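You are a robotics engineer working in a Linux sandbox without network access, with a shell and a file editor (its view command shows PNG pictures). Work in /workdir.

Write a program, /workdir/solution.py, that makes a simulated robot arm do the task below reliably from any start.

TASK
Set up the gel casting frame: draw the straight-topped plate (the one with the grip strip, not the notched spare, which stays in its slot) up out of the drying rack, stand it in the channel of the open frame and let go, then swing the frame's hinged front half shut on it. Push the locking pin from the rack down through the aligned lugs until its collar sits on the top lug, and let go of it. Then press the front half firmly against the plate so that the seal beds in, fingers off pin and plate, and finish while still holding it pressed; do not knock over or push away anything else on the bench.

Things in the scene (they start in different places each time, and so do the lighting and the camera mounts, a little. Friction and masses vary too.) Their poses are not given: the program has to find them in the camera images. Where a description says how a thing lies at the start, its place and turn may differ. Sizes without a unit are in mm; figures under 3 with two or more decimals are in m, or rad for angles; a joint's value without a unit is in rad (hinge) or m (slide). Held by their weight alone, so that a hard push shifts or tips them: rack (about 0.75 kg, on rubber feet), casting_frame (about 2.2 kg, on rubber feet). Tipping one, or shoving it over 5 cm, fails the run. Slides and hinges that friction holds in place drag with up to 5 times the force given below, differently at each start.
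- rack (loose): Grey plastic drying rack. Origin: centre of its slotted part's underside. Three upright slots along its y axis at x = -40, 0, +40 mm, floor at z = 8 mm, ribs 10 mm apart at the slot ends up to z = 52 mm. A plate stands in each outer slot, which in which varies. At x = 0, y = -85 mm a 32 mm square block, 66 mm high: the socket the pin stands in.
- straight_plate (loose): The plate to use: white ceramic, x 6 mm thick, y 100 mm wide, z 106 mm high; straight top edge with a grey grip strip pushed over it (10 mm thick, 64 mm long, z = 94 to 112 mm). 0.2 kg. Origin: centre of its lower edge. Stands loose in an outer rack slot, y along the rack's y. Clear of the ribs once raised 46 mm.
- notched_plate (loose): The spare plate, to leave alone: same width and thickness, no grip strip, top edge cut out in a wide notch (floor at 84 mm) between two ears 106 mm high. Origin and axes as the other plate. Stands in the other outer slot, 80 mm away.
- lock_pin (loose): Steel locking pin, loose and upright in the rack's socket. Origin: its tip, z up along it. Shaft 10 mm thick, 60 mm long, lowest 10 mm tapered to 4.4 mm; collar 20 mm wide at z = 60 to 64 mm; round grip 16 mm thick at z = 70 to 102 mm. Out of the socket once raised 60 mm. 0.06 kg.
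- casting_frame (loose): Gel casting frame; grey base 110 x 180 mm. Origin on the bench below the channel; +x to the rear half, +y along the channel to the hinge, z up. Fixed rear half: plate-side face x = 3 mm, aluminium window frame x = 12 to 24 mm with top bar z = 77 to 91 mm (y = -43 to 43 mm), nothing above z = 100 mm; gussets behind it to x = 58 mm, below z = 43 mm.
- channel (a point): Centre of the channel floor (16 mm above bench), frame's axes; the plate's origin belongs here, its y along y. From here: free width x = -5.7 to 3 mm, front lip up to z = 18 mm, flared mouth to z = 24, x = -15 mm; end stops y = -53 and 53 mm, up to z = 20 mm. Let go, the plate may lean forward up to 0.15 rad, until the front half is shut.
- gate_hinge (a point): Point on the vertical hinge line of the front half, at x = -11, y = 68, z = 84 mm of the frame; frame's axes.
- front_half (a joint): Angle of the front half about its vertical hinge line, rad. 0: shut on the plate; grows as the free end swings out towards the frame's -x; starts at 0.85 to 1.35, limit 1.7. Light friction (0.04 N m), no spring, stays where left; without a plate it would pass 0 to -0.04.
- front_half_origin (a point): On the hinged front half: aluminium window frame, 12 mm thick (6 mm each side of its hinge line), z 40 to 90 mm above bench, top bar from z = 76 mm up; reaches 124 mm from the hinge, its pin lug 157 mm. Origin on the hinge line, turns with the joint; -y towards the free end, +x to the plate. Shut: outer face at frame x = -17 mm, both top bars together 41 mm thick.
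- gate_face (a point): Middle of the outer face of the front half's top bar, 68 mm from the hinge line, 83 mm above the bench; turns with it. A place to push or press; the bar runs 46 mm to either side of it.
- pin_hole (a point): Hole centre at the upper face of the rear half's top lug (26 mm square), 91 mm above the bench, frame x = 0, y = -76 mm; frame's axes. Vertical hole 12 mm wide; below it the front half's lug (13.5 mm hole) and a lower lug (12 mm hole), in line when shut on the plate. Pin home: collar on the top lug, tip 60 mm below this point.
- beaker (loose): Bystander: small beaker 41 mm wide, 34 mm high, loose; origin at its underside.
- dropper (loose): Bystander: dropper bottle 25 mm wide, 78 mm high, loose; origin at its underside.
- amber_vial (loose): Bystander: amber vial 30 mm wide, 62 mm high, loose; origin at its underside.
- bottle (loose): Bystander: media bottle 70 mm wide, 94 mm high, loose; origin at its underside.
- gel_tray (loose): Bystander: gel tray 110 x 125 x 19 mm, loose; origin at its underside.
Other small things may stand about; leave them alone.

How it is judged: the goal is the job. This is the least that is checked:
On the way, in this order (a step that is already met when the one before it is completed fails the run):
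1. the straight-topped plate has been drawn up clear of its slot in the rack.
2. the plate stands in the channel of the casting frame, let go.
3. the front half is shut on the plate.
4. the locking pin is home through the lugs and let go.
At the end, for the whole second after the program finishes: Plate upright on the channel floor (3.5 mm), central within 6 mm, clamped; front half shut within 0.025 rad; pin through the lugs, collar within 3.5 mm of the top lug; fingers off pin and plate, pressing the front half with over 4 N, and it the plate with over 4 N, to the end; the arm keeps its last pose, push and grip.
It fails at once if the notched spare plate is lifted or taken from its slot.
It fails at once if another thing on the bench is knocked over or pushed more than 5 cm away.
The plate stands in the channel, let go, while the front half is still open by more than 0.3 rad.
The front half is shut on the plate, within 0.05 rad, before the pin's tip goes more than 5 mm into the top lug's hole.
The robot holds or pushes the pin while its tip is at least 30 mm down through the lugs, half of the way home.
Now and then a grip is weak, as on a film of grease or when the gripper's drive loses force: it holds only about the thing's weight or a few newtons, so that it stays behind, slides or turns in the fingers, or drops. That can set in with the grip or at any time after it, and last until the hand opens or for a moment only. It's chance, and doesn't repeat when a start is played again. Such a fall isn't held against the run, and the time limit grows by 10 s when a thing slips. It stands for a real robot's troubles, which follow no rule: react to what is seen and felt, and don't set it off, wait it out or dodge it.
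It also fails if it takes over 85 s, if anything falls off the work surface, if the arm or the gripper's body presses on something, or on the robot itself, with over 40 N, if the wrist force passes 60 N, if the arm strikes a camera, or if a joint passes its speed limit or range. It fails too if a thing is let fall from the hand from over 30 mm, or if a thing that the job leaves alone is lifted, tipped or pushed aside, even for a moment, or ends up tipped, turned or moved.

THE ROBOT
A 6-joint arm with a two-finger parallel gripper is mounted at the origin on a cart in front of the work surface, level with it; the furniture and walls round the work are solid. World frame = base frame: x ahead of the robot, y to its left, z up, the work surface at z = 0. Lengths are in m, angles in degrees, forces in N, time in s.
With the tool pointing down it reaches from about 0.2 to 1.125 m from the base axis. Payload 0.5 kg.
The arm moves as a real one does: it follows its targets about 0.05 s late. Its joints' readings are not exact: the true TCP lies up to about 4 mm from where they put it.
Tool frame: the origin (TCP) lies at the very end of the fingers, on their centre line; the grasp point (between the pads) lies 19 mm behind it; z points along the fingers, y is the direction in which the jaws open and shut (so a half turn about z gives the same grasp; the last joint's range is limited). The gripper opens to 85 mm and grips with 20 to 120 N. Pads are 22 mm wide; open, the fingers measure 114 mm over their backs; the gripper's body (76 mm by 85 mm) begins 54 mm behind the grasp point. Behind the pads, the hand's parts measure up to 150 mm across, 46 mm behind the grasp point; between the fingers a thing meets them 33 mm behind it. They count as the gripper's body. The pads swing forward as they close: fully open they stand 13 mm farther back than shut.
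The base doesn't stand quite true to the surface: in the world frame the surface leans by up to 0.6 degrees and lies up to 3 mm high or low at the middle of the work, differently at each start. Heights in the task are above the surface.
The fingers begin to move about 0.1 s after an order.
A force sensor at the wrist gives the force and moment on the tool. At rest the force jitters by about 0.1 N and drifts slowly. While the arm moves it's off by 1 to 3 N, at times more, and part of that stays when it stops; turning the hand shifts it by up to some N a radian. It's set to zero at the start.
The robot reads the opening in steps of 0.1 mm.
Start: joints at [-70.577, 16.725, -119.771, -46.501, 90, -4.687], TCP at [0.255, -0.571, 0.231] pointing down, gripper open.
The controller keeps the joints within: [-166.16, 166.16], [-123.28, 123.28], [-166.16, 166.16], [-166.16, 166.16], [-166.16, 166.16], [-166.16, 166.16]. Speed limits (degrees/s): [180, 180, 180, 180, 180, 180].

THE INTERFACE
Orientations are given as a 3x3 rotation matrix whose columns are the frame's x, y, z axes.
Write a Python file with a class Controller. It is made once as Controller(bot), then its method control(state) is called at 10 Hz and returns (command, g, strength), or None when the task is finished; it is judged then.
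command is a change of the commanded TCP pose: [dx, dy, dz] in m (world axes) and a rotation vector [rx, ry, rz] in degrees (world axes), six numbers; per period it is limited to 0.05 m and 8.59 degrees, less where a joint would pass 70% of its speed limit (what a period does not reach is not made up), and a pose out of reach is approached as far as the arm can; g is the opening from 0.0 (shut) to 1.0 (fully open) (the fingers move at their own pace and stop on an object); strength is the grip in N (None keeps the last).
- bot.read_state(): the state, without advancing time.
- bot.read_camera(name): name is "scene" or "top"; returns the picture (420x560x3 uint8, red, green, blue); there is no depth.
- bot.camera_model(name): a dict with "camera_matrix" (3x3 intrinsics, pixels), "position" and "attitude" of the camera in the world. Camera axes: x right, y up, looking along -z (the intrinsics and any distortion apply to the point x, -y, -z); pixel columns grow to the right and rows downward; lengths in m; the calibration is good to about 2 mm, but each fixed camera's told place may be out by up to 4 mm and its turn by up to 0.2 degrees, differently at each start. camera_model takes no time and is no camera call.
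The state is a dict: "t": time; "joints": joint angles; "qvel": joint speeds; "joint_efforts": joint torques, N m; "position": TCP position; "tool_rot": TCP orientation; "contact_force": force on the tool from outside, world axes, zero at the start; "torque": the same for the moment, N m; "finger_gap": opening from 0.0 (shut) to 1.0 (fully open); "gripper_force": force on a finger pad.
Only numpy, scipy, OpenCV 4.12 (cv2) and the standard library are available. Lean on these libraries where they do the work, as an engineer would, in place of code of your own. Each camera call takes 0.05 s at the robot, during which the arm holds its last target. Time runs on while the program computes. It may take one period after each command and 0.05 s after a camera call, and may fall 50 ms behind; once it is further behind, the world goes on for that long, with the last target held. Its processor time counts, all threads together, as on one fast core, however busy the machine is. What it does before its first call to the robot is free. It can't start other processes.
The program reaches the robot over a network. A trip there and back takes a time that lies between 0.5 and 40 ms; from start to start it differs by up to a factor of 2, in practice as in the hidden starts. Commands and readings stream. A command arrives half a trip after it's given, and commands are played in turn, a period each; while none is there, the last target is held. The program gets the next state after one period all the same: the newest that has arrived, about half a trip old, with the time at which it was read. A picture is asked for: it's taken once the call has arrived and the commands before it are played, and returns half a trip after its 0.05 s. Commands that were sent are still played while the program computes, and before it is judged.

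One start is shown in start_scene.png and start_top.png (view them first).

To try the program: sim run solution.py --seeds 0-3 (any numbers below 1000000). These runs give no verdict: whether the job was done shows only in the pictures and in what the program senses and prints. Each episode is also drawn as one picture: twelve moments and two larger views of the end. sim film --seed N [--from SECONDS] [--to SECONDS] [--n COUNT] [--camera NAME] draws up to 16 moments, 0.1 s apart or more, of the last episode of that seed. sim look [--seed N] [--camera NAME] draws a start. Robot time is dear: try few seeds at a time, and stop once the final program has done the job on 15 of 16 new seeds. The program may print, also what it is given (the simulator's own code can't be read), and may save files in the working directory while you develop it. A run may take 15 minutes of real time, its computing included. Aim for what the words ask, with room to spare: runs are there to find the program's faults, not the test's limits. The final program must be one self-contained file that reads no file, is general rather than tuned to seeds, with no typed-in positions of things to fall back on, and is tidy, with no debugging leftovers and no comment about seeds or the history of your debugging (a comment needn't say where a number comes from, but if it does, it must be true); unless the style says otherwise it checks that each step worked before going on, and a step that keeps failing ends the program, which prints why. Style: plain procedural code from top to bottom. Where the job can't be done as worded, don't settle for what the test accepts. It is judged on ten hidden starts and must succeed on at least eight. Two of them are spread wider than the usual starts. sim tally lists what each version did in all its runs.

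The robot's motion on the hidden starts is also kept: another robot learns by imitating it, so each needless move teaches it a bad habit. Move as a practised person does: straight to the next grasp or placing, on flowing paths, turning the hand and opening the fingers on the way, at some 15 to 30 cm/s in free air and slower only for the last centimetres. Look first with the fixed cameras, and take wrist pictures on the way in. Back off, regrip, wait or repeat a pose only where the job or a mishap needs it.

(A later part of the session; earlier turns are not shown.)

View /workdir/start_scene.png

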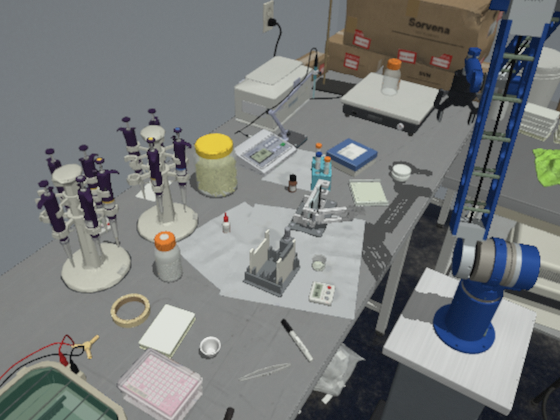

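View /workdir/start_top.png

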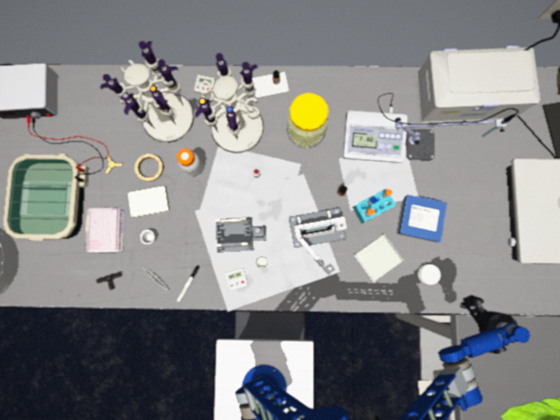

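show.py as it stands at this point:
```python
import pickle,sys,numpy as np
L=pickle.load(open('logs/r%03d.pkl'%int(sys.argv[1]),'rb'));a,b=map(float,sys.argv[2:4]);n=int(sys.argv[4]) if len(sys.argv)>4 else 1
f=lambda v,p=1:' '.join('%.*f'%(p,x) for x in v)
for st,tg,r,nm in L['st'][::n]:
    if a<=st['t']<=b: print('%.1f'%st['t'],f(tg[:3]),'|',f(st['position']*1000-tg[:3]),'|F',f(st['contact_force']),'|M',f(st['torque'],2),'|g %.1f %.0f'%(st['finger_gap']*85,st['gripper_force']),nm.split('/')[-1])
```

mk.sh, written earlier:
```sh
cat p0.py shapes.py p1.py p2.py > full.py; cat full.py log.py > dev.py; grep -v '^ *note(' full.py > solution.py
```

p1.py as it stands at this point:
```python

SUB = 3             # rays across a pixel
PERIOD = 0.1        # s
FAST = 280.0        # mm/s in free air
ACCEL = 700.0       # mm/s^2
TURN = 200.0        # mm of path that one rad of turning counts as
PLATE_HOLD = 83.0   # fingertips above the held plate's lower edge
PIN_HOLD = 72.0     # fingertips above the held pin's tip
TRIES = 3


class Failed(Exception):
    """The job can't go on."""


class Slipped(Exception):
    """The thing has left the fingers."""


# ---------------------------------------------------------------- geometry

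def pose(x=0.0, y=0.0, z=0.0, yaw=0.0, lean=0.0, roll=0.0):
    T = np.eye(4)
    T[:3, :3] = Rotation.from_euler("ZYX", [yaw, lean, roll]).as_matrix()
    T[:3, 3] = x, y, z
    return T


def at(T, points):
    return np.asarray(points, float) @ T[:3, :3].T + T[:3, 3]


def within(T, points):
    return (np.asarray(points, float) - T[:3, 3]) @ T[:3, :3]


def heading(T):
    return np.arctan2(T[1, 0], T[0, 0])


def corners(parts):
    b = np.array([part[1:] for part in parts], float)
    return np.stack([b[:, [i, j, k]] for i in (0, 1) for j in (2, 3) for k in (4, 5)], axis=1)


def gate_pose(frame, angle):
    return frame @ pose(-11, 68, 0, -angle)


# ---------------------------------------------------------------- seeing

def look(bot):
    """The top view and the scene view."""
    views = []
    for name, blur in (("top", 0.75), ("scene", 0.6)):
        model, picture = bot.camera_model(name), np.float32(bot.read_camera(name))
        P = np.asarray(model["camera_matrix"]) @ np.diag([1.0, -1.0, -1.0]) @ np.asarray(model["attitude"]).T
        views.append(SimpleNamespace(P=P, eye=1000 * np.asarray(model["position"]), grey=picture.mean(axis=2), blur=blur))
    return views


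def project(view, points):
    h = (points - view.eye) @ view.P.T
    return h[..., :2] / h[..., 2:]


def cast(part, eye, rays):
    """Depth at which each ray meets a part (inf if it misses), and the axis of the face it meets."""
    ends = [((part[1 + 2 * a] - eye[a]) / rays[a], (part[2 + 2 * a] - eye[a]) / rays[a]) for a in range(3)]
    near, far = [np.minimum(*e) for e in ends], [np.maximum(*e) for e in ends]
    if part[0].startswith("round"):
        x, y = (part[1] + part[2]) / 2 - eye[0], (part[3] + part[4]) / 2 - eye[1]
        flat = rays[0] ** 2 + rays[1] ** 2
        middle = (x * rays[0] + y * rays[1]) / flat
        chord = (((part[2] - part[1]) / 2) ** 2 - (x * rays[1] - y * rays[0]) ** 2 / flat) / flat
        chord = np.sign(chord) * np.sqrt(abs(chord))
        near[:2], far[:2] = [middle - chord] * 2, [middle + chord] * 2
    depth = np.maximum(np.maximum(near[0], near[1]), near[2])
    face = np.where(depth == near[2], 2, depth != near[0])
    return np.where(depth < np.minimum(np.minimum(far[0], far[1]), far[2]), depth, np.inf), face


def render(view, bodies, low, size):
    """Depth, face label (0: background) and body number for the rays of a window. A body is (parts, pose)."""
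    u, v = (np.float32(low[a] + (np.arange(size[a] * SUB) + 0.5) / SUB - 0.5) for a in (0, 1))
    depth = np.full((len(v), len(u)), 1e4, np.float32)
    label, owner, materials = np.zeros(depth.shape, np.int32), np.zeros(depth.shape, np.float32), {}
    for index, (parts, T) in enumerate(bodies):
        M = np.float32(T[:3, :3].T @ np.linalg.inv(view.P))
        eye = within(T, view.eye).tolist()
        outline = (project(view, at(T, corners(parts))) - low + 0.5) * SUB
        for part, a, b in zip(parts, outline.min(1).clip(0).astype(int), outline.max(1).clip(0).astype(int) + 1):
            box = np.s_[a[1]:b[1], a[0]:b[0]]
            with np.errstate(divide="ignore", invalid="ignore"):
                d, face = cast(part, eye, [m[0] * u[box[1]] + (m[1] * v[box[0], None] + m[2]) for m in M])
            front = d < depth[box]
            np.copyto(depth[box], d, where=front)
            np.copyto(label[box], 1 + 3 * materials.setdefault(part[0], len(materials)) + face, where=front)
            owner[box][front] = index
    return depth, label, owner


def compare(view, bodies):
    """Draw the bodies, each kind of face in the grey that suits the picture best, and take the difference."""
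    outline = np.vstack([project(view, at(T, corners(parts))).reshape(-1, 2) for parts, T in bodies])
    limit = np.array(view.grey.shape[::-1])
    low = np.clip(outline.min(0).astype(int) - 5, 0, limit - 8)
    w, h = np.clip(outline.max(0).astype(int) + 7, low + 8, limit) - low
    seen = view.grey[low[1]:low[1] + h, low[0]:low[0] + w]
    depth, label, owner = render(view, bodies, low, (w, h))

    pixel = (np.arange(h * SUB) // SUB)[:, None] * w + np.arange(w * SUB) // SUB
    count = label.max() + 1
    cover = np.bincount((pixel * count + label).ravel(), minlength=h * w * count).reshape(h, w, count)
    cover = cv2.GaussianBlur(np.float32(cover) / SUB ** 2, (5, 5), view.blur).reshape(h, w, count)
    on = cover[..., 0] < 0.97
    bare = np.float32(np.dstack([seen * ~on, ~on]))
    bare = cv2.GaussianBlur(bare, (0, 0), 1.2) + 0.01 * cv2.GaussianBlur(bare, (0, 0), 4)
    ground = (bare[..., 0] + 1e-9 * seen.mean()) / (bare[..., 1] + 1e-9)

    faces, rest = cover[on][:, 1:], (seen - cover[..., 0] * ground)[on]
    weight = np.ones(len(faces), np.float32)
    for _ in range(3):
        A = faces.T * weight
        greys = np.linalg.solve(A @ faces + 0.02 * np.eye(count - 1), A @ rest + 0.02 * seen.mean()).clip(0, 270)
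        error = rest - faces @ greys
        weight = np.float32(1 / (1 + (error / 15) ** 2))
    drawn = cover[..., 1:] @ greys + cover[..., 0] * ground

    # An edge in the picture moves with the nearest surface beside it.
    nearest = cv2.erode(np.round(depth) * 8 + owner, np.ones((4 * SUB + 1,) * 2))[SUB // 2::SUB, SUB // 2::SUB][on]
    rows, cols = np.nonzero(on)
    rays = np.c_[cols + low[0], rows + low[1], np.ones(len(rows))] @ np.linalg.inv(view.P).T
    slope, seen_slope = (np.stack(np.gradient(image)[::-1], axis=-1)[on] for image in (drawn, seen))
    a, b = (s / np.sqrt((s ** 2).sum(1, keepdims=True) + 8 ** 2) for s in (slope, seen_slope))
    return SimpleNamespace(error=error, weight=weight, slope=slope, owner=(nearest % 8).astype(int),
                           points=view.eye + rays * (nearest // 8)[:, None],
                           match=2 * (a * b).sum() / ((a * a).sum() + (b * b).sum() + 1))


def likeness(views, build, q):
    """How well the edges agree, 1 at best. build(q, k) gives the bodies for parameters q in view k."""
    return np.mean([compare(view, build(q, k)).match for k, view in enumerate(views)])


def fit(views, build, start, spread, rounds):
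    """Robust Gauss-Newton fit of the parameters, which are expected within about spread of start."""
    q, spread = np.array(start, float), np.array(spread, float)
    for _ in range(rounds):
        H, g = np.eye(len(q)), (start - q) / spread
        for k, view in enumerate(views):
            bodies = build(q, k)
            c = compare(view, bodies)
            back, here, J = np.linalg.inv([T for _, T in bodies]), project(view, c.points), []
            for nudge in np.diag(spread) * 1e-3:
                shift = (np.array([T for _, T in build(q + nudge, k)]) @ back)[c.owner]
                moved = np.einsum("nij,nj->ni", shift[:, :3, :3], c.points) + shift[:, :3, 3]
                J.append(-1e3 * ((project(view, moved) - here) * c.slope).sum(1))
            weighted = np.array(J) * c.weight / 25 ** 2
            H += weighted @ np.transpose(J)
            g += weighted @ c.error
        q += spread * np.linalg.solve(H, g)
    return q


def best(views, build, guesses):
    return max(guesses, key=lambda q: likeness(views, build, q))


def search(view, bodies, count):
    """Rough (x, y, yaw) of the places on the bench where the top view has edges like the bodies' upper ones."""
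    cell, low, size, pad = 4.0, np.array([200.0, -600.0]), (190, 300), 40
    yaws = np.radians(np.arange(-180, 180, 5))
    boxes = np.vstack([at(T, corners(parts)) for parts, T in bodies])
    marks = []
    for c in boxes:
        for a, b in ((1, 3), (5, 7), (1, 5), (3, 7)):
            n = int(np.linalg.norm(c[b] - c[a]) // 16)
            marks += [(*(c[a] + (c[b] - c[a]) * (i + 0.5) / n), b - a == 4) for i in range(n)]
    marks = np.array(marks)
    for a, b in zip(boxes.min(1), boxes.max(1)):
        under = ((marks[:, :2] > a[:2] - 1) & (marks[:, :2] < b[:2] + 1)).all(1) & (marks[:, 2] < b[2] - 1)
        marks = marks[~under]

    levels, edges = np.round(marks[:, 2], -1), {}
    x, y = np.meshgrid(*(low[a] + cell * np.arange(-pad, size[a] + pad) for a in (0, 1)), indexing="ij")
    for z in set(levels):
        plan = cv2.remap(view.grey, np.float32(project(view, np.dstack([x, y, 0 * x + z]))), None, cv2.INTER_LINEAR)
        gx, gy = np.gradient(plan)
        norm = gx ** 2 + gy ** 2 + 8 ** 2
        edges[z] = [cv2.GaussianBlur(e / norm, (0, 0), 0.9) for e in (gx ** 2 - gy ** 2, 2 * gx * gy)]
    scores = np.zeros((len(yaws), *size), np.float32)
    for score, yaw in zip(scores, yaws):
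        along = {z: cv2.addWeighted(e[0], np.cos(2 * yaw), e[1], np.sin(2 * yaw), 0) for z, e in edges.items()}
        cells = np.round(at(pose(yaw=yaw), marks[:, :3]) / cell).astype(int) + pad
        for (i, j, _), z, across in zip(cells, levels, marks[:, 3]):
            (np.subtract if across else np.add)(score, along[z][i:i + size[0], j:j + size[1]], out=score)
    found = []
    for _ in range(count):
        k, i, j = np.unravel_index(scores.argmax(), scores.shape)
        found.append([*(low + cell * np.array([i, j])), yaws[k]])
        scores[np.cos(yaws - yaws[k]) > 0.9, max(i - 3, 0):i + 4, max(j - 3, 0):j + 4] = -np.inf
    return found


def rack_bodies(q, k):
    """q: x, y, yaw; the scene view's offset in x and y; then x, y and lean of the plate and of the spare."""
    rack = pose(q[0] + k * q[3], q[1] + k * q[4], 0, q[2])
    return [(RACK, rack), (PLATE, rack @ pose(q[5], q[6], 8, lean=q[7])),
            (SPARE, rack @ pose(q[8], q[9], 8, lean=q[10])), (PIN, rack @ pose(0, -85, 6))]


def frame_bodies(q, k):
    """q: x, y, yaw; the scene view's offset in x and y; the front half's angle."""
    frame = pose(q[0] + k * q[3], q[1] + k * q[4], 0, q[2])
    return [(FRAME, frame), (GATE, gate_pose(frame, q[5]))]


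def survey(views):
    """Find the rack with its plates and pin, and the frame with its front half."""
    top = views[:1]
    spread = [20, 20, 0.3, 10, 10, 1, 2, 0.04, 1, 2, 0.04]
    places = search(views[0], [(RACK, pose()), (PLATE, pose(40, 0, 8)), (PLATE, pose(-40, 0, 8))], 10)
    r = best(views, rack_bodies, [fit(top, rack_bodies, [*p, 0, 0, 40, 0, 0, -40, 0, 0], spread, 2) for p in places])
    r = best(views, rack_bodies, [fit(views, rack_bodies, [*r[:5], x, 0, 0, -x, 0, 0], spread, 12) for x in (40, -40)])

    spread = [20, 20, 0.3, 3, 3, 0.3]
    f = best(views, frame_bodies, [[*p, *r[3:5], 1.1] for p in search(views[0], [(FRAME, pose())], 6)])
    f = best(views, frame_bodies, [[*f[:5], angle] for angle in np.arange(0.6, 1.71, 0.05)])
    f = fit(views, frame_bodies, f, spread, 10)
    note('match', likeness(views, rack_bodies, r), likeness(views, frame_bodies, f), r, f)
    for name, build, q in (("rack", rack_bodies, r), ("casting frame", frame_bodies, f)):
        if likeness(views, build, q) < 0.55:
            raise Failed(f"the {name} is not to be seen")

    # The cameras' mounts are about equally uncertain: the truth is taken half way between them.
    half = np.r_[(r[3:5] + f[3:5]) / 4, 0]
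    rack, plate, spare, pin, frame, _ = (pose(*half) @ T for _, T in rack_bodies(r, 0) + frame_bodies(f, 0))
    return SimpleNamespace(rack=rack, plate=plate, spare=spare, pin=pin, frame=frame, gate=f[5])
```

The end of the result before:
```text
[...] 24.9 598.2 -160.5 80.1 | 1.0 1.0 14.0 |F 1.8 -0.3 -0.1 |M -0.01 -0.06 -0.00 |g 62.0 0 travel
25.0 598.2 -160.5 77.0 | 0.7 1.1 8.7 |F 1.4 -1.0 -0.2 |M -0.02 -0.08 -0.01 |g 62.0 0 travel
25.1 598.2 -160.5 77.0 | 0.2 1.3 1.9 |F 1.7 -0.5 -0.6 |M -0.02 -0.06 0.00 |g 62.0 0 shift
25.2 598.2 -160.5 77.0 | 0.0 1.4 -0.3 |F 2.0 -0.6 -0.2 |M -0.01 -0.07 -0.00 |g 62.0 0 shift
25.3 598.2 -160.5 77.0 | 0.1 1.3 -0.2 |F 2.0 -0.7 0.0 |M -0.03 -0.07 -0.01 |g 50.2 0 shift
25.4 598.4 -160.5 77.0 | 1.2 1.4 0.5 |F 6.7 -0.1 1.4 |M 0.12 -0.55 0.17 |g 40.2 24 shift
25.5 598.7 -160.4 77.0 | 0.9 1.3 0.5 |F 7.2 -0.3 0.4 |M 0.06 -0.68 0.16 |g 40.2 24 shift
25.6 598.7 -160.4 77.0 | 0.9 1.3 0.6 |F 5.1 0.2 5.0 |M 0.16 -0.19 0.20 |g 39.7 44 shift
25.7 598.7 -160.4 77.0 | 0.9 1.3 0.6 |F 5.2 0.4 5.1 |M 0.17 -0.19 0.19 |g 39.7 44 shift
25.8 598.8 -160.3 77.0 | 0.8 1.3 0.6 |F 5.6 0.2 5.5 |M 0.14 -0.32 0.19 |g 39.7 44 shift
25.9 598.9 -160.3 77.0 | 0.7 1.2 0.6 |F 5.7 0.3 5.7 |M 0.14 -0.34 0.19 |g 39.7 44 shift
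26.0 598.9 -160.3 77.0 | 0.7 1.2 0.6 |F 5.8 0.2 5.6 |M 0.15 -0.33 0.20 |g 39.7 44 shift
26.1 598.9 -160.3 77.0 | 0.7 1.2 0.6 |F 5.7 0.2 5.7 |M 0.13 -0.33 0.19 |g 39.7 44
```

```bash
cd /workdir; sed -i "/note('  g'/d; /note('start'/d" p2.py; sed -i "s/frame_bodies, f), r, f)/frame_bodies, f), r[[0,1,2,5]], f[[0,1,2,5]])/" p1.py; sh mk.sh; cat > run.sh <<'E'
P=${P:-dev.py}; for i in "$@"; do sim run $P --seeds $i-$i | sed 's/(forces smoothed.*limit)//' | grep -v '^1 run\|printed:'; done
E
sh run.sh 1 2 3 4 5 6 7 8
```

```text
seed 1: ran (28.23 s, 1.11 s of it while the program computed)
  peaks : {'wrist_N': 16.05, 'joint_speed': 0.42}
    0.0 match 0.82 0.82 [588.33 126.31   0.47 -41.21] [ 652.95 -164.81   -0.09    0.98]
    5.5 grip 9.64 [0.44 0.23 0.45] 23.28
    9.9 rear 5.02 [  5.46   0.73 137.65] [-1.51  0.22  0.82] [ 51.15 346.81  45.04]
    11.7 down [-0.67  0.04 -0.76] [-6.21  2.63 15.18] [ 605.21 1427.15  -47.23]
    15.6 gate [-27.42 -26.21  76.32] [-5.    2.99  8.3 ]
    18.9 grip 15.13 [-1.16  0.1   2.79] 23.95
    24.0 pin [ 0.9  -0.62 -0.08] [-1.19  0.16  6.13]
    26.3 grip 40.1 [ 2.44  0.97 -0.18] 25.58
    26.9 press 39.7 43.99 [ 4.12  1.13 77.08] [2.27 1.47 5.07]
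    logs/r002.pkl
seed 1 drawn, picture: /workdir/pics/film_19_1.png
seed 2: ran (28.18 s, 1.17 s of it while the program computed)
  peaks : {'wrist_N': 13.24, 'joint_speed': 0.42}
    0.0 match 0.85 0.79 [562.55 142.79  -0.04  39.22] [ 685.68 -131.33   -0.27    1.11]
    5.8 grip 9.85 [ 3.32 -0.03 -1.67] 20.27
    9.7 rear 2.93 [  3.31  -1.46 138.41] [-1.29  0.4   0.03] [ 93.05 297.58  34.17]
    11.5 down [-0.84 -0.57 -1.25] [-2.85  0.7  11.27] [161.93 654.81  23.37]
    15.6 gate [-26.14 -26.18  77.13] [-6.09  4.54 10.24]
    18.9 grip 15.13 [-4.55  0.13  8.95] 23.91
    24.0 pin [ 3.02 -1.52 -0.94] [-1.21 -0.08  7.15]
    26.3 grip 40.1 [ 4.96  0.47 -2.51] 24.09
    26.9 press 39.59 44.18 [ 5.1   0.41 78.19] [0.29 1.48 2.23]
    logs/r003.pkl
seed 2 drawn, picture: /workdir/pics/film_20_2.png
seed 3: ran (28.01 s, 1.18 s of it while the program computed)
  peaks : {'wrist_N': 13.42, 'joint_speed': 0.44}
    0.0 match 0.88 0.82 [470.33 139.74   0.25  40.76] [ 511.9  -119.7    -0.22    1.34]
    5.7 grip 9.75 [ 2.33  0.71 -1.44] 20.08
    9.7 rear 0.99 [  1.74   0.55 136.75] [-2.63  0.33  0.52] [ 76.02 605.93 125.28]
    11.4 down [-0.23 -0.27 -1.2 ] [-1.19 -0.62  7.95] [-142.41  272.97   80.94]
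    15.6 gate [-27.6  -25.79  76.21] [-4.69  2.69  7.93]
    18.9 grip 15.13 [-2.87  0.35  6.25] 23.71
    23.8 pin [ 1.59 -0.56 -0.74] [-1.31  0.36  9.06]
    26.1 grip 40.1 [ 0.82 -0.95  0.62] 23.4
    26.7 press 39.49 43.16 [ 3.98 -0.4  77.34] [-1.55 -0.47  6.35]
    logs/r004.pkl
seed 3 drawn, picture: /workdir/pics/film_21_3.png
seed 4: ran (20.23 s, 1.12 s of it while the program computed)
  peaks : {'wrist_N': 13.01, 'joint_speed': 0.44}
    0.0 match 0.88 0.83 [617.86  61.18  -0.05 -42.12] [ 548.01 -155.24   -0.21    1.32]
    5.4 grip 9.85 [ 2.87 -0.08 -1.9 ] 20.24
    9.1 rear 2.16 [  2.43  -2.11 137.99] [-0.96  0.08  0.26] [ 18.81 220.64  57.65]
    10.8 down [-1.   -0.6   0.97] [-3.04  1.93 11.71] [444.84 700.08  -5.16]
    15.0 gate [-26.33 -26.84  76.82] [-4.82  2.89  9.6 ]
    18.2 grip 15.13 [-1.54  0.35  3.63] 24.36
    Traceback (most recent call last):
      File "/workdir/dev.py", line 545, in control
        try: r=_C.control(s,st)
               ~~~~~~~~~~^^^^^^
      File "/workdir/dev.py", line 522, in control
        return next(self.job, None)
      File "/workdir/dev.py", line 508, in job
        yield from move_pin(arm, world)
      File "/workdir/dev.py", line 470, in move_pin
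        yield from draw_up(arm, 62)
      File "/workdir/dev.py", line 382, in draw_up
        yield from shift(arm, give(arm) + [0, 0, min(arm.speed + 25, 120) * PERIOD])
      File "/workdir/dev.py", line 321, in shift
        yield from step(arm, arm.target + np.r_[change, 0])
      File "/workdir/dev.py", line 317, in step
        raise Slipped
    program.Slipped
    
    logs/r005.pkl
seed 4 drawn, picture: /workdir/pics/film_22_4.png
seed 5: ran (23.07 s, 1.14 s of it while the program computed)
  peaks : {'wrist_N': 24.31, 'joint_speed': 0.2}
    0.0 match 0.89 0.84 [636.1  162.19   0.07  40.64] [499.91 -77.95  -0.28   0.98]
    6.0 grip 9.54 [ 0.51 -0.02  1.31] 25.36
    10.2 rear 1.48 [  1.77  -1.12 137.23] [-0.95  0.36 -0.33] [ 83.22 217.83  55.76]
    11.4 down [-0.14 -1.14 13.11] [-2.73 -2.86 10.84] [-657.97  627.84  145.62]
    12.7 down [ 0.89 -2.48 13.71] [-8.88 -7.46 16.88] [-1715.05  2041.34   363.33]
    14.4 down [ 0.91 -3.54 14.  ] [-5.35 -7.13  9.42] [-1639.72  1230.09   251.88]
    16.4 down [ 1.4  -3.97 13.61] [-11.09  -7.76  20.96] [-1784.73  2550.46    55.83]
    18.5 down [ 1.35 -3.29 13.75] [-8.39 -6.   14.29] [-1379.28  1930.6   -141.57]
    20.4 down [ 1.74 -2.92 13.92] [-11.91  -8.28  20.55] [-1904.45  2738.32  -236.75]
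    Stopped: the plate does not go into the channel.
    logs/r006.pkl
seed 5 drawn, picture: /workdir/pics/film_23_5.png
seed 6: ran (27.22 s, 1.2 s of it while the program computed)
  peaks : {'wrist_N': 14.8, 'joint_speed': 0.43}
    0.0 match 0.84 0.82 [646.85  73.16   0.13  39.84] [ 648.17 -159.28   -0.13    0.91]
    5.8 grip 9.54 [ 0.08 -0.04  1.22] 26.98
    9.4 rear -1.13 [ -0.44  -0.74 136.97] [-2.37  0.43  0.77] [ 99.81 546.18 124.72]
    11.2 down [-1.83 -0.61  0.31] [-2.41  1.45 11.76] [334.05 554.87  20.83]
    14.9 gate [-28.29 -26.51  77.27] [-7.07  3.23 10.86]
    18.1 grip 15.13 [-0.79 -0.03  2.11] 24.11
    23.0 pin [ 0.41 -1.03  0.16] [-6.79  2.9  11.31]
    25.3 grip 40.3 [-5.2   2.43 10.3 ] 22.03
    25.9 press 39.8 42.04 [ 3.37  0.34 77.43] [-1.41  1.03  8.56]
    logs/r007.pkl
seed 6 drawn, picture: /workdir/pics/film_24_6.png
seed 7: ran (28.82 s, 1.1 s of it while the program computed)
  peaks : {'wrist_N': 12.96, 'joint_speed': 0.44}
    0.0 match 0.91 0.86 [550.51 204.14   0.04 -40.6 ] [549.19 -67.57   0.11   0.93]
    5.8 grip 9.95 [ 2.67  0.18 -1.58] 19.76
    9.8 rear 1.11 [  2.08   0.82 136.87] [-3.36 -0.51  1.22] [-116.15  772.69  131.28]
    10.8 down [-1.78 -0.13 15.79] [-0.89  0.02  5.14] [  4.75 205.59 -14.69]
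    12.4 down [-1.06 -0.25 -2.04] [-1.26  2.11  7.69] [484.4  289.81 -29.87]
    16.4 gate [-26.16 -27.    76.22] [-6.96 -2.72  9.14]
    19.7 grip 15.23 [-1.89 -0.31  4.68] 24.02
    24.6 pin [ 2.04 -1.25  0.95] [-0.88  0.31  7.37]
    26.9 grip 40.2 [-0.16  0.9   4.79] 23.58
    27.5 press 39.7 42.73 [ 4.61 -0.1  77.77] [-1.07  0.92  8.18]
    logs/r008.pkl
seed 7 drawn, picture: /workdir/pics/film_25_7.png
seed 8: ran (27.82 s, 1.2 s of it while the program computed)
  peaks : {'wrist_N': 14.46, 'joint_speed': 0.43}
    0.0 match 0.87 0.81 [503.72 153.4    0.37  40.18] [ 622.19 -119.72   -0.11    0.93]
    5.8 grip 9.54 [-0.09  0.04  0.96] 25.27
    9.8 rear 0.54 [  1.14  -0.57 137.45] [-2.07  0.18 -0.29] [ 41.2  476.92  98.28]
    11.5 down [-1.9  -0.36  0.58] [-0.82  0.3   7.77] [ 69.73 189.56  36.92]
    15.3 gate [-27.46 -26.35  77.05] [-7.19  2.65 11.97]
    18.6 grip 15.13 [-3.15  0.07  6.3 ] 23.88
    23.6 pin [ 1.39 -1.11  0.55] [-0.95  0.33  7.61]
    25.9 grip 40.2 [0.52 0.3  1.48] 23.95
    26.5 press 39.59 43.4 [ 4.15 -0.27 77.78] [-1.43  0.78  5.94]
    logs/r009.pkl
seed 8 drawn, picture: /workdir/pics/film_26_8.png
```

```bash
cd /workdir; python3 show.py 5 17.9 20; echo; python3 show.py 6 5.8 13; echo; python3 show.py 8 9.6 11.5; sim film --seed 5 --from 6 --to 12 --n 4 --camera scene;  sim film --seed 4 --from 18 --to 20.2 --n 4 --camera scene
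```

View /workdir/pics/film_23_5.png

```text
17.9 619.7 -26.2 78.0 | -0.1 -0.7 0.2 |F -0.5 1.9 -0.0 |M 0.07 0.02 0.00 |g 40.0 0 shift
18.0 619.7 -26.2 78.0 | 0.1 -0.6 0.3 |F -0.3 1.7 0.3 |M 0.06 0.00 -0.01 |g 28.0 0 shift
18.1 619.5 -26.1 78.0 | 0.2 -0.5 0.3 |F -2.5 2.7 4.0 |M 0.21 0.59 0.01 |g 15.1 24 shift
18.2 619.4 -26.1 80.8 | 0.3 -0.6 -2.5 |F -2.1 2.1 3.8 |M 0.15 0.37 0.01 |g 15.1 24 shift
18.3 619.2 -26.1 86.0 | 0.5 -0.6 -7.7 |F -2.5 2.2 4.4 |M 0.17 0.41 0.01 |g 14.9 32 shift
18.4 619.2 -26.1 93.8 | -0.9 -0.5 -14.4 |F -0.7 1.9 -1.0 |M 0.06 0.01 -0.01 |g 14.7 43 shift
18.5 619.4 -26.1 104.1 | -1.9 -0.3 -18.5 |F 1.6 1.2 -2.0 |M -0.02 -0.51 -0.01 |g 14.4 55 shift
18.6 619.6 -26.1 116.1 | -3.4 -0.1 -21.1 |F 0.6 2.1 -1.8 |M 0.04 -0.36 -0.00 |g 14.4 52 shift
18.7 619.6 -26.1 128.1 | -2.9 -0.2 -20.6 |F 0.0 1.4 -0.5 |M 0.06 0.01 -0.00 |g 15.7 4 shift
18.8 619.6 -26.1 140.1 | -1.6 -0.4 -18.7 |F -0.5 1.4 -1.4 |M 0.07 -0.00 -0.00 |g 13.1 0 shift
18.9 619.6 -26.1 140.1 | -0.6 -0.5 -5.4 |F -0.3 2.2 0.2 |M 0.07 0.00 -0.00 |g 0.2 0 

5.9 679.2 165.0 91.0 | -0.1 -0.2 0.4 |F 0.5 -0.2 1.5 |M -0.02 0.05 -0.04 |g 9.5 26 shift
6.0 679.2 165.0 93.5 | -0.0 -0.2 -2.1 |F 1.2 0.0 0.9 |M 0.01 -0.18 -0.04 |g 9.5 25 shift
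6.1 679.2 165.0 98.5 | -0.0 -0.2 -7.1 |F 1.5 0.1 0.5 |M 0.02 -0.20 -0.01 |g 9.4 32 shift
6.2 679.6 165.0 106.0 | -1.5 -0.4 -14.3 |F 4.1 0.3 -3.7 |M 0.06 -0.90 0.14 |g 9.2 46 shift
6.3 680.0 165.0 116.0 | -3.5 -0.7 -19.8 |F 3.8 0.4 -3.6 |M 0.06 -0.86 0.10 |g 9.2 46 shift
6.4 680.3 165.0 128.0 | -3.9 -0.8 -22.4 |F 3.4 0.3 -3.7 |M 0.06 -0.62 0.07 |g 9.2 45 shift
6.5 680.3 165.0 140.0 | -2.9 -0.6 -21.5 |F 1.6 -0.1 -3.1 |M 0.02 -0.16 -0.01 |g 9.2 45 shift
6.6 680.3 165.0 152.0 | -1.9 -0.4 -19.5 |F 1.3 -0.8 -2.8 |M 0.02 -0.06 -0.01 |g 9.2 45 shift
6.7 680.3 165.0 167.0 | -1.0 -0.3 -21.0 |F 2.3 0.4 -1.6 |M -0.00 -0.07 -0.03 |g 9.2 45 travel
6.8 680.3 165.0 188.5 | -0.8 -0.2 -29.1 |F 0.4 -1.1 -2.9 |M 0.02 -0.06 -0.03 |g 9.2 45 travel
6.9 678.7 163.0 210.3 | 0.4 1.8 -34.1 |F 1.3 1.3 -4.5 |M 0.02 -0.04 -0.01 |g 9.2 45 travel
7.0 672.5 155.0 225.0 | 6.4 9.0 -26.4 |F 1.5 0.3 -3.4 |M 0.03 -0.10 -0.02 |g 9.2 45 travel
7.1 661.6 140.7 233.2 | 15.2 19.2 -13.7 |F 0.5 0.9 -1.3 |M 0.06 -0.05 -0.02 |g 9.2 45 travel
7.2 646.2 120.8 235.0 | 26.3 29.4 0.4 |F 0.9 0.9 -0.5 |M 0.07 -0.17 -0.02 |g 9.2 45 travel
7.3 630.1 99.7 235.0 | 29.7 33.6 6.2 |F 2.0 -0.5 -0.8 |M 0.06 -0.13 -0.01 |g 9.2 45 travel
7.4 613.9 78.7 235.0 | 28.6 33.5 5.5 |F 1.2 0.6 -1.4 |M 0.03 -0.08 -0.01 |g 9.2 45 travel
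7.5 597.8 57.7 235.0 | 28.2 33.1 4.8 |F 2.0 -1.1 -2.0 |M 0.01 -0.08 -0.02 |g 9.2 45 travel
7.6 581.6 36.7 235.0 | 28.2 32.9 4.7 |F 0.8 0.4 -1.4 |M 0.00 -0.08 -0.04 |g 9.2 45 travel
7.7 565.5 15.7 235.0 | 28.2 32.7 4.7 |F 0.9 0.6 -2.5 |M 0.02 -0.09 -0.02 |g 9.2 45 travel
7.8 549.3 -5.3 235.0 | 28.3 32.6 4.7 |F 1.8 0.9 -2.7 |M 0.01 -0.09 -0.02 |g 9.2 45 travel
7.9 533.2 -26.3 235.0 | 28.3 32.5 4.7 |F 1.7 -0.2 -2.4 |M -0.00 -0.09 -0.02 |g 9.2 45 travel
8.0 517.2 -47.1 234.6 | 28.2 32.1 5.2 |F 1.9 0.1 -2.6 |M 0.00 -0.10 -0.02 |g 9.2 45 travel
8.1 504.5 -63.7 230.7 | 24.9 27.7 8.9 |F 2.7 0.7 -2.1 |M 0.00 -0.10 -0.01 |g 9.2 45 travel
8.2 497.0 -73.4 222.3 | 17.8 18.1 15.9 |F 1.7 -0.7 -1.8 |M -0.03 -0.09 -0.01 |g 9.2 45 travel
8.3 495.2 -75.7 209.1 | 9.0 6.3 24.0 |F 2.6 0.4 -3.1 |M -0.05 -0.10 -0.00 |g 9.2 45 travel
8.4 495.2 -75.7 195.3 | 3.6 -0.6 30.2 |F 1.8 -0.1 -1.3 |M -0.04 -0.06 -0.03 |g 9.2 45 travel
8.5 495.2 -75.7 187.4 | 2.6 -1.8 25.2 |F 2.0 0.3 -2.4 |M 0.00 -0.06 -0.01 |g 9.2 45 travel
8.6 495.2 -75.7 180.6 | 2.2 -1.7 19.5 |F 2.3 1.1 -3.0 |M 0.01 -0.08 -0.02 |g 9.2 45 travel
8.7 495.2 -75.7 173.8 | 2.2 -1.7 17.5 |F 2.0 0.1 -2.2 |M 0.01 -0.11 -0.02 |g 9.2 45 travel
8.8 495.2 -75.7 167.0 | 1.7 -1.6 15.7 |F 2.7 -0.1 -1.6 |M 0.00 -0.09 -0.02 |g 9.2 45 travel
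8.9 495.2 -75.7 161.0 | 1.1 -1.4 13.1 |F 1.8 0.1 -2.2 |M -0.00 -0.11 -0.03 |g 9.2 45 travel
9.0 496.2 -76.0 158.0 | -0.3 -1.0 8.3 |F 1.6 0.4 -1.7 |M 0.00 -0.10 -0.03 |g 9.2 45 shift
9.1 497.1 -76.3 155.0 | -1.5 -0.7 5.5 |F 1.4 -0.0 -2.4 |M 0.02 -0.10 -0.02 |g 9.2 45 shift
9.2 498.1 -76.5 152.0 | -1.3 -0.7 5.5 |F 1.6 0.2 -1.6 |M 0.01 -0.13 -0.02 |g 9.2 45 shift
9.3 499.1 -76.8 149.0 | -1.2 -0.8 5.8 |F 1.7 -0.1 -2.0 |M 0.00 -0.13 -0.02 |g 9.2 45 shift
9.4 500.0 -77.1 146.0 | -1.1 -0.7 5.9 |F 2.0 0.3 -1.8 |M 0.00 -0.12 -0.02 |g 9.2 45 shift
9.5 501.0 -77.4 143.0 | -1.1 -0.7 5.9 |F 1.6 0.3 -2.2 |M 0.02 -0.12 -0.02 |g 9.2 44 shift
9.6 501.9 -77.6 140.0 | -1.1 -0.7 5.9 |F 1.9 -0.1 -2.0 |M -0.00 -0.11 -0.03 |g 9.2 44 shift
9.7 502.9 -77.9 137.0 | -1.1 -0.7 5.8 |F 1.8 -0.3 -1.6 |M 0.01 -0.11 -0.02 |g 9.2 44 shift
9.8 503.9 -78.2 137.0 | -1.2 -0.6 2.8 |F 2.0 -0.0 -1.7 |M 0.00 -0.12 -0.03 |g 9.2 44 shift
9.9 504.8 -78.5 137.0 | -2.0 -0.4 0.4 |F 1.7 0.0 -2.4 |M 0.01 -0.12 -0.02 |g 9.2 44 shift
10.0 505.8 -78.7 137.0 | -3.0 -0.1 0.0 |F 1.7 0.0 -2.1 |M 0.01 -0.12 -0.01 |g 9.2 44 shift
10.1 506.7 -79.0 137.0 | -4.0 0.2 -0.2 |F 1.5 -0.1 -2.3 |M 0.02 -0.09 -0.03 |g 9.2 44 shift
10.2 503.3 -77.5 135.0 | 1.0 -1.7 2.2 |F 0.9 0.3 -2.1 |M 0.08 0.11 0.03 |g 9.2 44 move_plate
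10.3 503.2 -77.5 132.5 | 1.5 -1.9 4.4 |F -0.1 0.0 -1.4 |M 0.11 0.32 0.06 |g 9.2 44 shift
10.4 502.8 -77.4 130.0 | 2.1 -2.0 6.2 |F -1.9 0.4 -0.2 |M 0.15 0.65 0.12 |g 9.2 44 shift
10.5 502.6 -77.3 127.5 | 2.1 -2.0 6.0 |F -0.9 0.6 -1.1 |M 0.13 0.42 0.09 |g 9.2 44 shift
10.6 502.5 -77.3 125.0 | 1.8 -1.9 5.8 |F 0.2 0.2 -1.3 |M 0.11 0.17 0.04 |g 9.2 43 shift
10.7 502.5 -77.3 122.5 | 1.5 -1.9 5.6 |F 1.2 0.2 -2.1 |M 0.04 -0.02 -0.01 |g 9.2 43 shift
10.8 502.5 -77.3 120.0 | 1.3 -1.8 5.5 |F 2.1 0.3 -2.1 |M -0.02 -0.12 -0.02 |g 9.2 43 shift
10.9 502.5 -77.3 117.5 | 1.0 -1.4 5.3 |F 1.7 0.2 -2.3 |M -0.00 -0.12 -0.03 |g 9.2 43 shift
11.0 502.5 -77.3 115.0 | 0.7 -1.1 5.2 |F 1.8 0.2 -1.8 |M 0.01 -0.11 -0.03 |g 9.2 43 shift
11.1 502.5 -77.3 112.5 | 0.6 -0.9 5.1 |F 2.2 0.0 -2.0 |M -0.01 -0.15 -0.02 |g 9.2 43 shift
11.2 502.5 -77.3 110.0 | 0.8 -0.9 5.3 |F 2.1 -0.0 -1.0 |M -0.01 -0.12 -0.03 |g 9.2 43 shift
11.3 502.3 -77.5 109.2 | 1.3 -1.1 4.1 |F -0.1 -2.2 3.3 |M -0.37 0.29 0.04 |g 9.2 44 shift
11.4 502.6 -77.9 112.0 | 1.4 -1.0 0.1 |F -1.8 -3.9 9.1 |M -0.46 0.68 0.12 |g 8.7 82 travel
11.5 503.1 -77.9 115.4 | 1.1 -1.0 -3.2 |F -1.7 -3.9 8.9 |M -0.44 0.62 0.10 |g 8.7 82 travel
11.6 503.4 -77.2 116.3 | -0.1 -1.5 -4.2 |F 2.2 -3.3 6.1 |M -0.44 -0.35 -0.10 |g 8.7 82 travel
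11.7 503.6 -76.6 116.6 | -1.6 -1.7 -4.0 |F 5.6 -1.9 -0.8 |M -0.42 -1.25 0.10 |g 8.7 81 travel
11.8 503.7 -76.2 116.8 | -1.6 -1.7 -3.6 |F 5.9 -2.7 -3.5 |M -0.68 -1.32 0.15 |g 8.7 80 travel
11.9 503.8 -75.8 116.9 | -1.6 -1.7 -2.6 |F 5.0 -3.9 -3.6 |M -0.96 -1.07 0.15 |g 8.7 80 travel
12.0 503.9 -75.4 117.0 | -1.5 -1.9 -1.5 |F 4.3 -4.3 -3.9 |M -1.17 -0.86 0.12 |g 8.7 80 travel
12.1 504.0 -75.1 117.1 | -1.5 -2.1 -0.7 |F 3.9 -4.8 -4.0 |M -1.39 -0.68 0.11 |g 8.7 80 travel
12.2 504.3 -75.8 114.6 | -1.7 -1.1 2.1 |F 3.8 -5.8 -4.2 |M -1.58 -0.67 0.11 |g 8.7 80 shift
12.3 504.5 -76.6 112.1 | -2.0 -0.3 4.6 |F 3.7 -5.6 -3.8 |M -1.57 -0.64 0.11 |g 8.7 80 shift
12.4 504.4 -77.4 109.6 | -1.3 0.2 7.4 |F 1.0 -5.3 -2.3 |M -1.45 0.09 0.07 |g 8.7 80 shift
12.5 504.1 -78.1 107.1 | -0.3 0.8 8.7 |F -0.1 -5.0 -2.0 |M -1.31 0.39 0.00 |g 8.7 81 shift
12.6 503.7 -78.8 104.6 | 0.9 1.3 9.4 |F -1.9 -4.5 -1.1 |M -1.18 0.67 0.06 |g 8.7 81 shift
12.7 503.6 -78.4 108.1 | 1.7 0.4 4.6 |F -10.5 -6.2 15.1 |M -1.09 2.33 0.34 |g 8.7 83 travel
12.8 503.5 -78.0 112.0 | 1.8 -0.3 0.5 |F -10.5 -5.9 16.3 |M -0.99 2.32 0.31 |g 8.7 84 travel
12.9 503.5 -77.0 115.3 | 0.8 -0.8 -2.4 |F 0.8 -4.4 1.8 |M -0.97 0.13 -0.03 |g 8.7 81 travel
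13.0 503.7 -76.1 116.7 | -1.0 -1.2 -2.6 |F 3.7 -4.5 -3.7 |M -1.09 -0.59 0.07 |g 8.7 80 travel

9.6 549.8 -66.3 137.0 | -4.0 0.2 -1.1 |F -0.4 -0.1 -2.0 |M 0.01 0.02 -0.01 |g 8.9 80 shift
9.7 550.8 -66.2 137.0 | -3.1 0.1 -0.3 |F 0.1 -0.3 -2.1 |M 0.00 -0.01 -0.01 |g 8.9 80 shift
9.8 546.8 -66.7 135.0 | 2.1 0.7 1.9 |F -3.1 -1.5 -0.5 |M -0.11 0.77 0.13 |g 8.9 80 move_plate
9.9 546.4 -66.7 132.5 | 2.7 0.7 4.2 |F -3.3 -1.2 -0.0 |M -0.07 0.81 0.15 |g 8.9 80 shift
10.0 545.9 -66.7 130.0 | 3.0 0.7 6.0 |F -3.4 -0.7 0.3 |M -0.04 0.91 0.15 |g 8.9 80 shift
10.1 545.7 -66.8 127.5 | 3.0 0.8 5.9 |F -1.8 -0.7 -0.9 |M -0.04 0.53 0.09 |g 8.9 80 shift
10.2 545.7 -66.8 125.0 | 2.4 1.0 5.6 |F -0.5 -0.5 -1.9 |M -0.01 0.12 0.01 |g 8.9 80 shift
10.3 545.7 -66.8 122.5 | 2.0 1.1 5.2 |F 0.1 -0.2 -2.1 |M -0.00 -0.00 -0.01 |g 8.9 80 shift
10.4 545.7 -66.8 120.0 | 1.3 1.2 4.9 |F -0.0 -0.7 -1.6 |M -0.00 -0.03 -0.02 |g 8.9 80 shift
10.5 545.7 -66.8 117.5 | 0.8 1.1 4.6 |F 0.0 -0.9 -1.7 |M -0.01 -0.02 -0.00 |g 8.9 80 shift
10.6 545.7 -66.8 115.0 | 0.5 0.7 4.5 |F 0.2 -0.7 -1.5 |M 0.00 -0.02 0.00 |g 8.9 80 shift
10.7 545.7 -66.8 112.5 | 0.3 0.2 4.5 |F -0.4 -0.3 -1.6 |M -0.01 -0.01 -0.00 |g 8.9 80 shift
10.8 546.3 -66.8 116.0 | -0.1 -0.1 -1.2 |F -1.2 0.4 3.4 |M -0.01 0.20 -0.02 |g 8.9 81 travel
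10.9 546.8 -67.5 118.7 | -0.4 0.5 -4.8 |F 0.8 -0.5 -0.8 |M -0.02 -0.09 -0.01 |g 8.9 80 travel
11.0 546.9 -68.1 119.3 | -1.9 1.3 -6.1 |F 5.1 -0.8 -2.9 |M -0.12 -1.26 0.18 |g 8.9 81 travel
11.1 547.0 -68.5 119.5 | -1.8 1.2 -4.5 |F 4.2 -0.2 -3.0 |M 0.07 -1.07 0.14 |g 8.9 81 travel
11.2 547.0 -68.8 119.6 | -2.6 1.1 -3.7 |F 0.2 -0.3 -1.8 |M -0.00 -0.12 0.01 |g 8.9 80 travel
11.3 547.0 -69.2 119.8 | -2.7 1.1 -2.9 |F 0.2 -0.8 -1.9 |M -0.02 -0.03 0.00 |g 8.9 80 travel
11.4 547.0 -69.2 117.3 | -2.4 0.7 0.7 |F 0.1 -0.6 -2.5 |M -0.01 -0.01 -0.00 |g 8.9 80 shift
picture: /workdir/pics/part_1_5.png
picture: /workdir/pics/part_2_4.png
```

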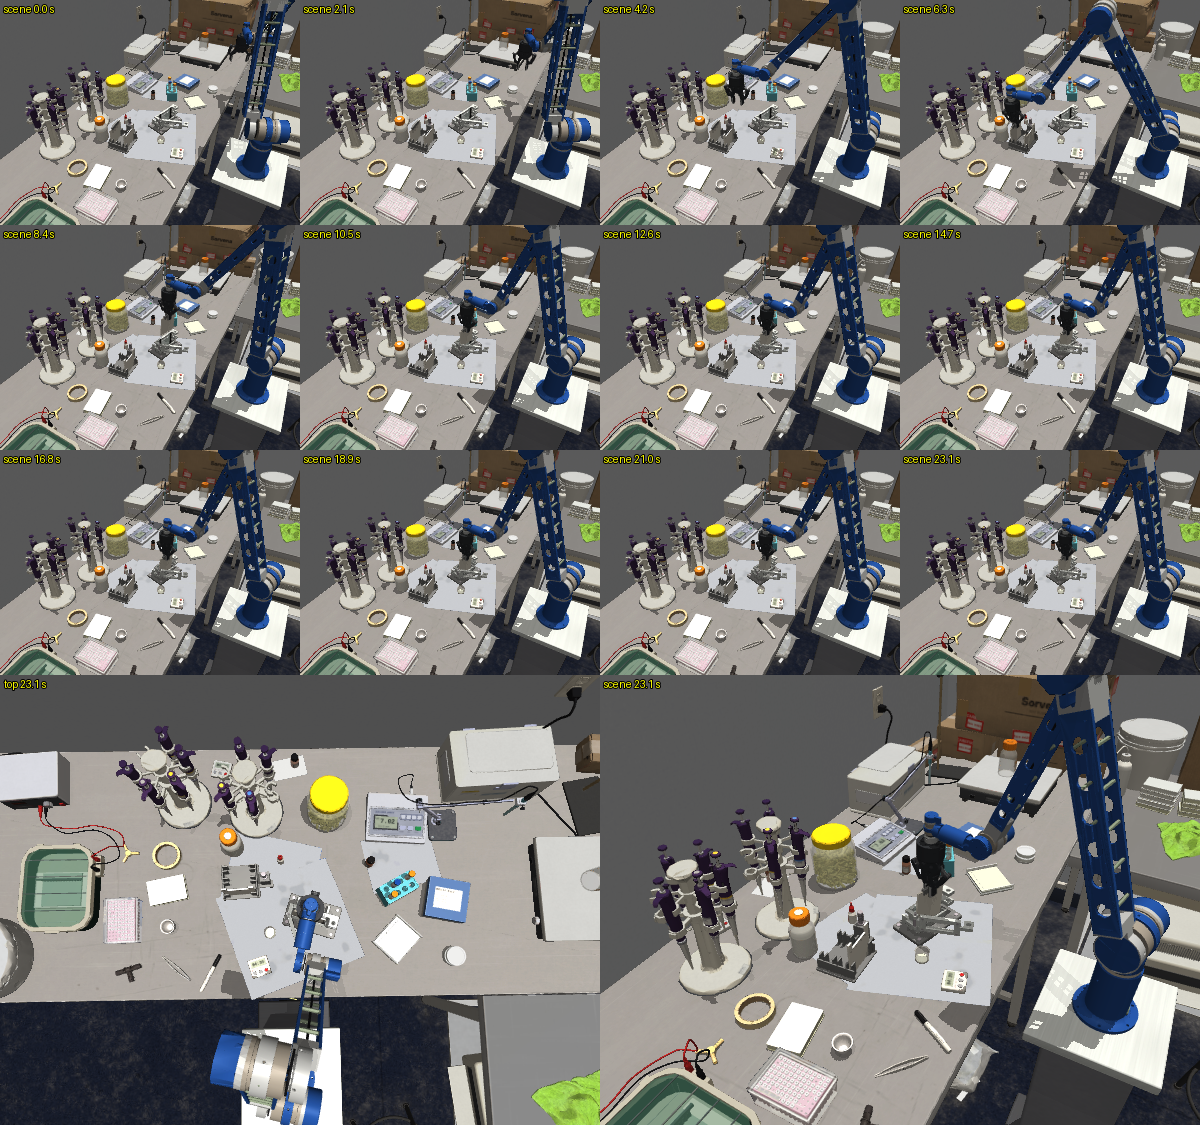

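```bash
cd /workdir; cat > ident.py <<'E'
import pickle,numpy as np
from scipy.optimize import least_squares
np.set_printoptions(precision=3,suppress=True,linewidth=200)
Ls=[pickle.load(open('logs/r%03d.pkl'%k,'rb'))['st'][1:] for k in (1,2,3,4,7,8,9)]
Q=np.radians([s[0]['joints'] for L in Ls for s in L]);P=np.array([s[0]['position'] for L in Ls for s in L])*1000
def fk(p,q):
    a,b=q[...,1],q[...,1]-q[...,2]
    r=p[0]-p[2]*np.sin(a)*p[6]+p[3]*np.sin(b*p[7]+a*p[8]+p[5]); z=p[1]+p[2]*np.cos(a)+p[3]*np.cos(b*p[7]+a*p[8]+p[5])
    return np.stack([r*np.cos(q[...,0])-p[4]*np.sin(q[...,0]),r*np.sin(q[...,0])+p[4]*np.cos(q[...,0]),z],-1)
print(np.degrees(Q[::150]))
s=least_squares(lambda p:(fk([*p,-1,1,0],Q)-P).ravel(),[100,0,600,500,0,0]);print(s.x,np.std(s.fun));kp=[*s.x,-1,1,0]
def ik(t,q):
    q=q[:3].copy()
    for _ in range(5):
        J=np.array([(fk(kp,q+d)-fk(kp,q))/1e-6 for d in np.eye(3)*1e-6]).T;q+=np.linalg.solve(J,t-fk(kp,q))
    return q
D=[]
for L in Ls:
    q=np.radians([s[0]['joints'][:3] for s in L]);c=np.array([ik(s[1][:3],x) for s,x in zip(L,q)])
    D.append((c*1000,q*1000))
pickle.dump(D,open('jd.pkl','wb'))
c,q=D[0]
for i in list(range(40,100))+list(range(163,182)): print(Ls[0][i][0]['t'].__round__(1),c[i]-c[i-1],(q[i]-(.35*c[i-1]+.65*c[i-2])).round(1))
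E
python3 ident.py
```

```text
[[ -70.576   16.77  -119.769  -46.471   90.002   -4.687]
 [ -16.296   15.967 -133.33   -58.946   90.039   28.662]
 [   6.003   15.232 -128.869  -53.645   90.001   69.232]
 [ -24.364   25.424 -112.317  -47.804   89.991   70.948]
 [ -14.722   32.681 -114.965  -57.688   89.99    90.935]
 [ -14.635   36.176 -114.722  -60.832   89.995   90.904]
 [ -21.69    27.199 -140.939  -78.168   90.069   -6.242]
 [   2.17    31.554 -114.581  -56.285   90.001   84.768]
 [ -18.628   19.353 -114.339  -44.313   90.027   78.606]
 [ -12.147   22.13  -133.087  -65.415   89.979   71.509]
 [ -19.522   25.31  -130.681  -65.304   89.976   64.243]
 [ -16.627   28.847 -133.666  -72.823   90.034   24.475]]
[146.359  31.759 556.861 459.916  51.078  -0.   ] 0.7537372608823645
5.4 [-0.113  0.311  0.861] [ 0.6 -0.   0.3]
5.5 [-0.093 -6.693  1.794] [ 0.6 -0.1 -0. ]
5.6 [ -0.025 -12.614   2.93 ] [ 0.8  1.9 -1. ]
5.7 [ -0.027 -18.598   3.69 ] [ 0.8  5.5 -3.2]
5.8 [ -0.021 -24.296   4.882] [ 0.8  4.5 -4.1]
5.9 [  0.    -27.515   5.995] [ 0.9  1.5 -3.7]
6.0 [  0.    -26.935   6.736] [ 0.9 -1.2 -2.5]
6.1 [ -0.    -33.237   9.579] [ 0.9 -2.5 -2.1]
6.2 [  0.    -46.087  15.834] [ 0.9 -2.8 -2.2]
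6.3 [ -2.998 -48.839  20.831] [ 0.9 -2.6 -2.3]
6.4 [-15.871 -31.668  17.806] [ 1.5 -3.  -1.8]
6.5 [-29.391 -15.975  13.897] [ 1.9 -4.1 -0.7]
6.6 [-43.021  -0.349  10.414] [ 1.8 -4.5 -0.4]
6.7 [-47.477   7.903  10.508] [ 1.3 -3.8 -0.7]
6.8 [-46.283   9.781  13.149] [ 0.6 -6.3 -1.6]
6.9 [-44.935  11.562  15.746] [  0.  -10.9  -1.5]
7.0 [-43.463  13.237  18.292] [ -0.3 -11.9  -1.5]
7.1 [-41.771  15.097  20.509] [ -0.4 -12.1  -1.4]
7.2 [-33.628  18.678  16.016] [ -0.4 -12.   -1.2]
7.3 [-20.127  21.417   5.328] [ -0.2 -12.   -0.7]
7.4 [-5.398 23.058 -7.424] [  0.  -11.9  -0.6]
7.5 [ -0.001  24.379 -11.662] [  0.4 -10.7   0.2]
7.6 [-0.    14.397 -6.288] [ 0.7 -7.8  5.7]
7.7 [ 0.    12.107 -4.966] [ 0.8 -6.   4.9]
7.8 [ 0.    12.296 -4.758] [ 0.8 -3.9  3.3]
7.9 [ 0.    12.482 -4.548] [ 0.8 -2.4  2.5]
8.0 [ 0.    11.192 -3.846] [ 0.8 -1.2  1.7]
8.1 [0.671 6.678 0.245] [ 0.8 -0.3  1.1]
8.2 [0.669 6.688 0.293] [0.5 0.3 0.7]
8.3 [0.667 6.698 0.341] [-0.1  0.2  0.4]
8.4 [0.665 6.707 0.388] [-0.8 -0.2  0.1]
8.5 [0.663 6.716 0.436] [-1.5 -0.3 -0.2]
8.6 [0.661 6.724 0.483] [-2.1 -0.3 -0.6]
8.7 [0.659 6.731 0.531] [-2.8 -0.3 -1. ]
8.8 [0.657 6.738 0.578] [-3.5 -0.3 -1.5]
8.9 [0.655 1.037 2.108] [-3.7 -0.2 -2.1]
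9.0 [0.653 1.037 2.109] [-2.8 -0.1 -2.8]
9.1 [0.651 1.038 2.111] [-1.7 -0.4 -1.5]
9.2 [0.649 1.038 2.112] [-0.8 -0.9 -0.1]
9.3 [-2.513  0.728 -7.244] [-0.5 -1.1 -0.6]
9.4 [-0.222  4.472 -1.834] [ 0.2 -1.4  1.3]
9.5 [-0.341  0.889 -1.719] [ 1.9 -1.5  5.7]
9.6 [-0.146  4.595 -1.623] [ 2.1 -1.1  4.8]
9.7 [ 0.     4.828 -1.15 ] [ 2.4 -0.7  4. ]
9.8 [ 0.     4.848 -1.121] [ 2.5 -0.5  3.1]
9.9 [ 0.     4.867 -1.092] [ 2.5 -0.3  2. ]
10.0 [ 0.     4.886 -1.063] [ 2.5 -0.2  1.3]
10.1 [ 0.     4.905 -1.034] [ 2.5 -0.3  0.9]
10.2 [ 0.     4.923 -1.005] [ 1.4 -0.4  0.7]
10.3 [-0.     4.941 -0.975] [ 0.6 -0.5  0.6]
10.4 [ 0.     4.959 -0.946] [ 0.2 -0.6  0.7]
10.5 [ 0.     4.977 -0.916] [-0.1 -0.6  0.7]
10.6 [ 0.003  4.999 -0.877] [-0.2 -0.6  0.7]
10.7 [ 0.022  5.042 -0.785] [-0.1 -0.6  0.7]
10.8 [ 0.032  5.075 -0.713] [-0.2 -0.6  0.6]
10.9 [ 0.043  5.102 -0.654] [-0.2 -0.6  0.6]
11.0 [ 0.052  5.132 -0.587] [-0.2 -0.6  0.5]
11.1 [ 0.    -7.075  1.083] [-0.1 -2.3  0.9]
11.2 [ 0. -0. -0.] [-0.2 -2.7  0.9]
11.3 [0. 0. 0.] [-0.5  2.4 -0.2]
17.7 [ 0.     9.829 -1.048] [-1.2 -1.4  0.6]
17.8 [ 0. -0.  0.] [-1.2 -0.   0. ]
17.9 [0. 0. 0.] [-0.5  0.2 -0.2]
18.0 [0. 0. 0.] [-0.1  0.2 -0.1]
18.1 [-0.056 -0.124 -0.462] [ 0.1  0.  -0.5]
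18.2 [-0.056 -7.725  0.531] [ 0.1  0.1 -0.5]
18.3 [ -0.028 -14.671   1.603] [ 0.2  2.7 -0.5]
18.4 [  0.    -21.507   2.794] [ 0.2  5.3 -1.3]
18.5 [ -0.025 -27.961   4.739] [ 0.2  3.6 -3.3]
18.6 [ -0.007 -32.474   5.828] [ 0.3  0.5 -4.1]
18.7 [  0.    -31.835   6.621] [ 0.3 -1.4 -4.2]
18.8 [ -0.    -31.111   7.44 ] [ 0.3 -2.3 -4.3]
18.9 [  0.    -30.326   8.238] [ 0.3 -2.7 -4.2]
19.0 [  0.    -36.048  11.162] [ 0.3 -2.8 -4.2]
19.1 [ -0.    -49.379  17.983] [ 0.3 -2.6 -4.2]
19.2 [ -4.691 -43.623  22.364] [ 0.3 -2.4 -4.2]
19.3 [-17.38  -21.034  24.163] [ 1.9 -2.8 -3.6]
19.4 [-29.75   -0.643  26.305] [ 5.  -3.7 -2.8]
19.5 [-39.522  18.377  28.679] [ 6.  -3.5 -2.6]
```

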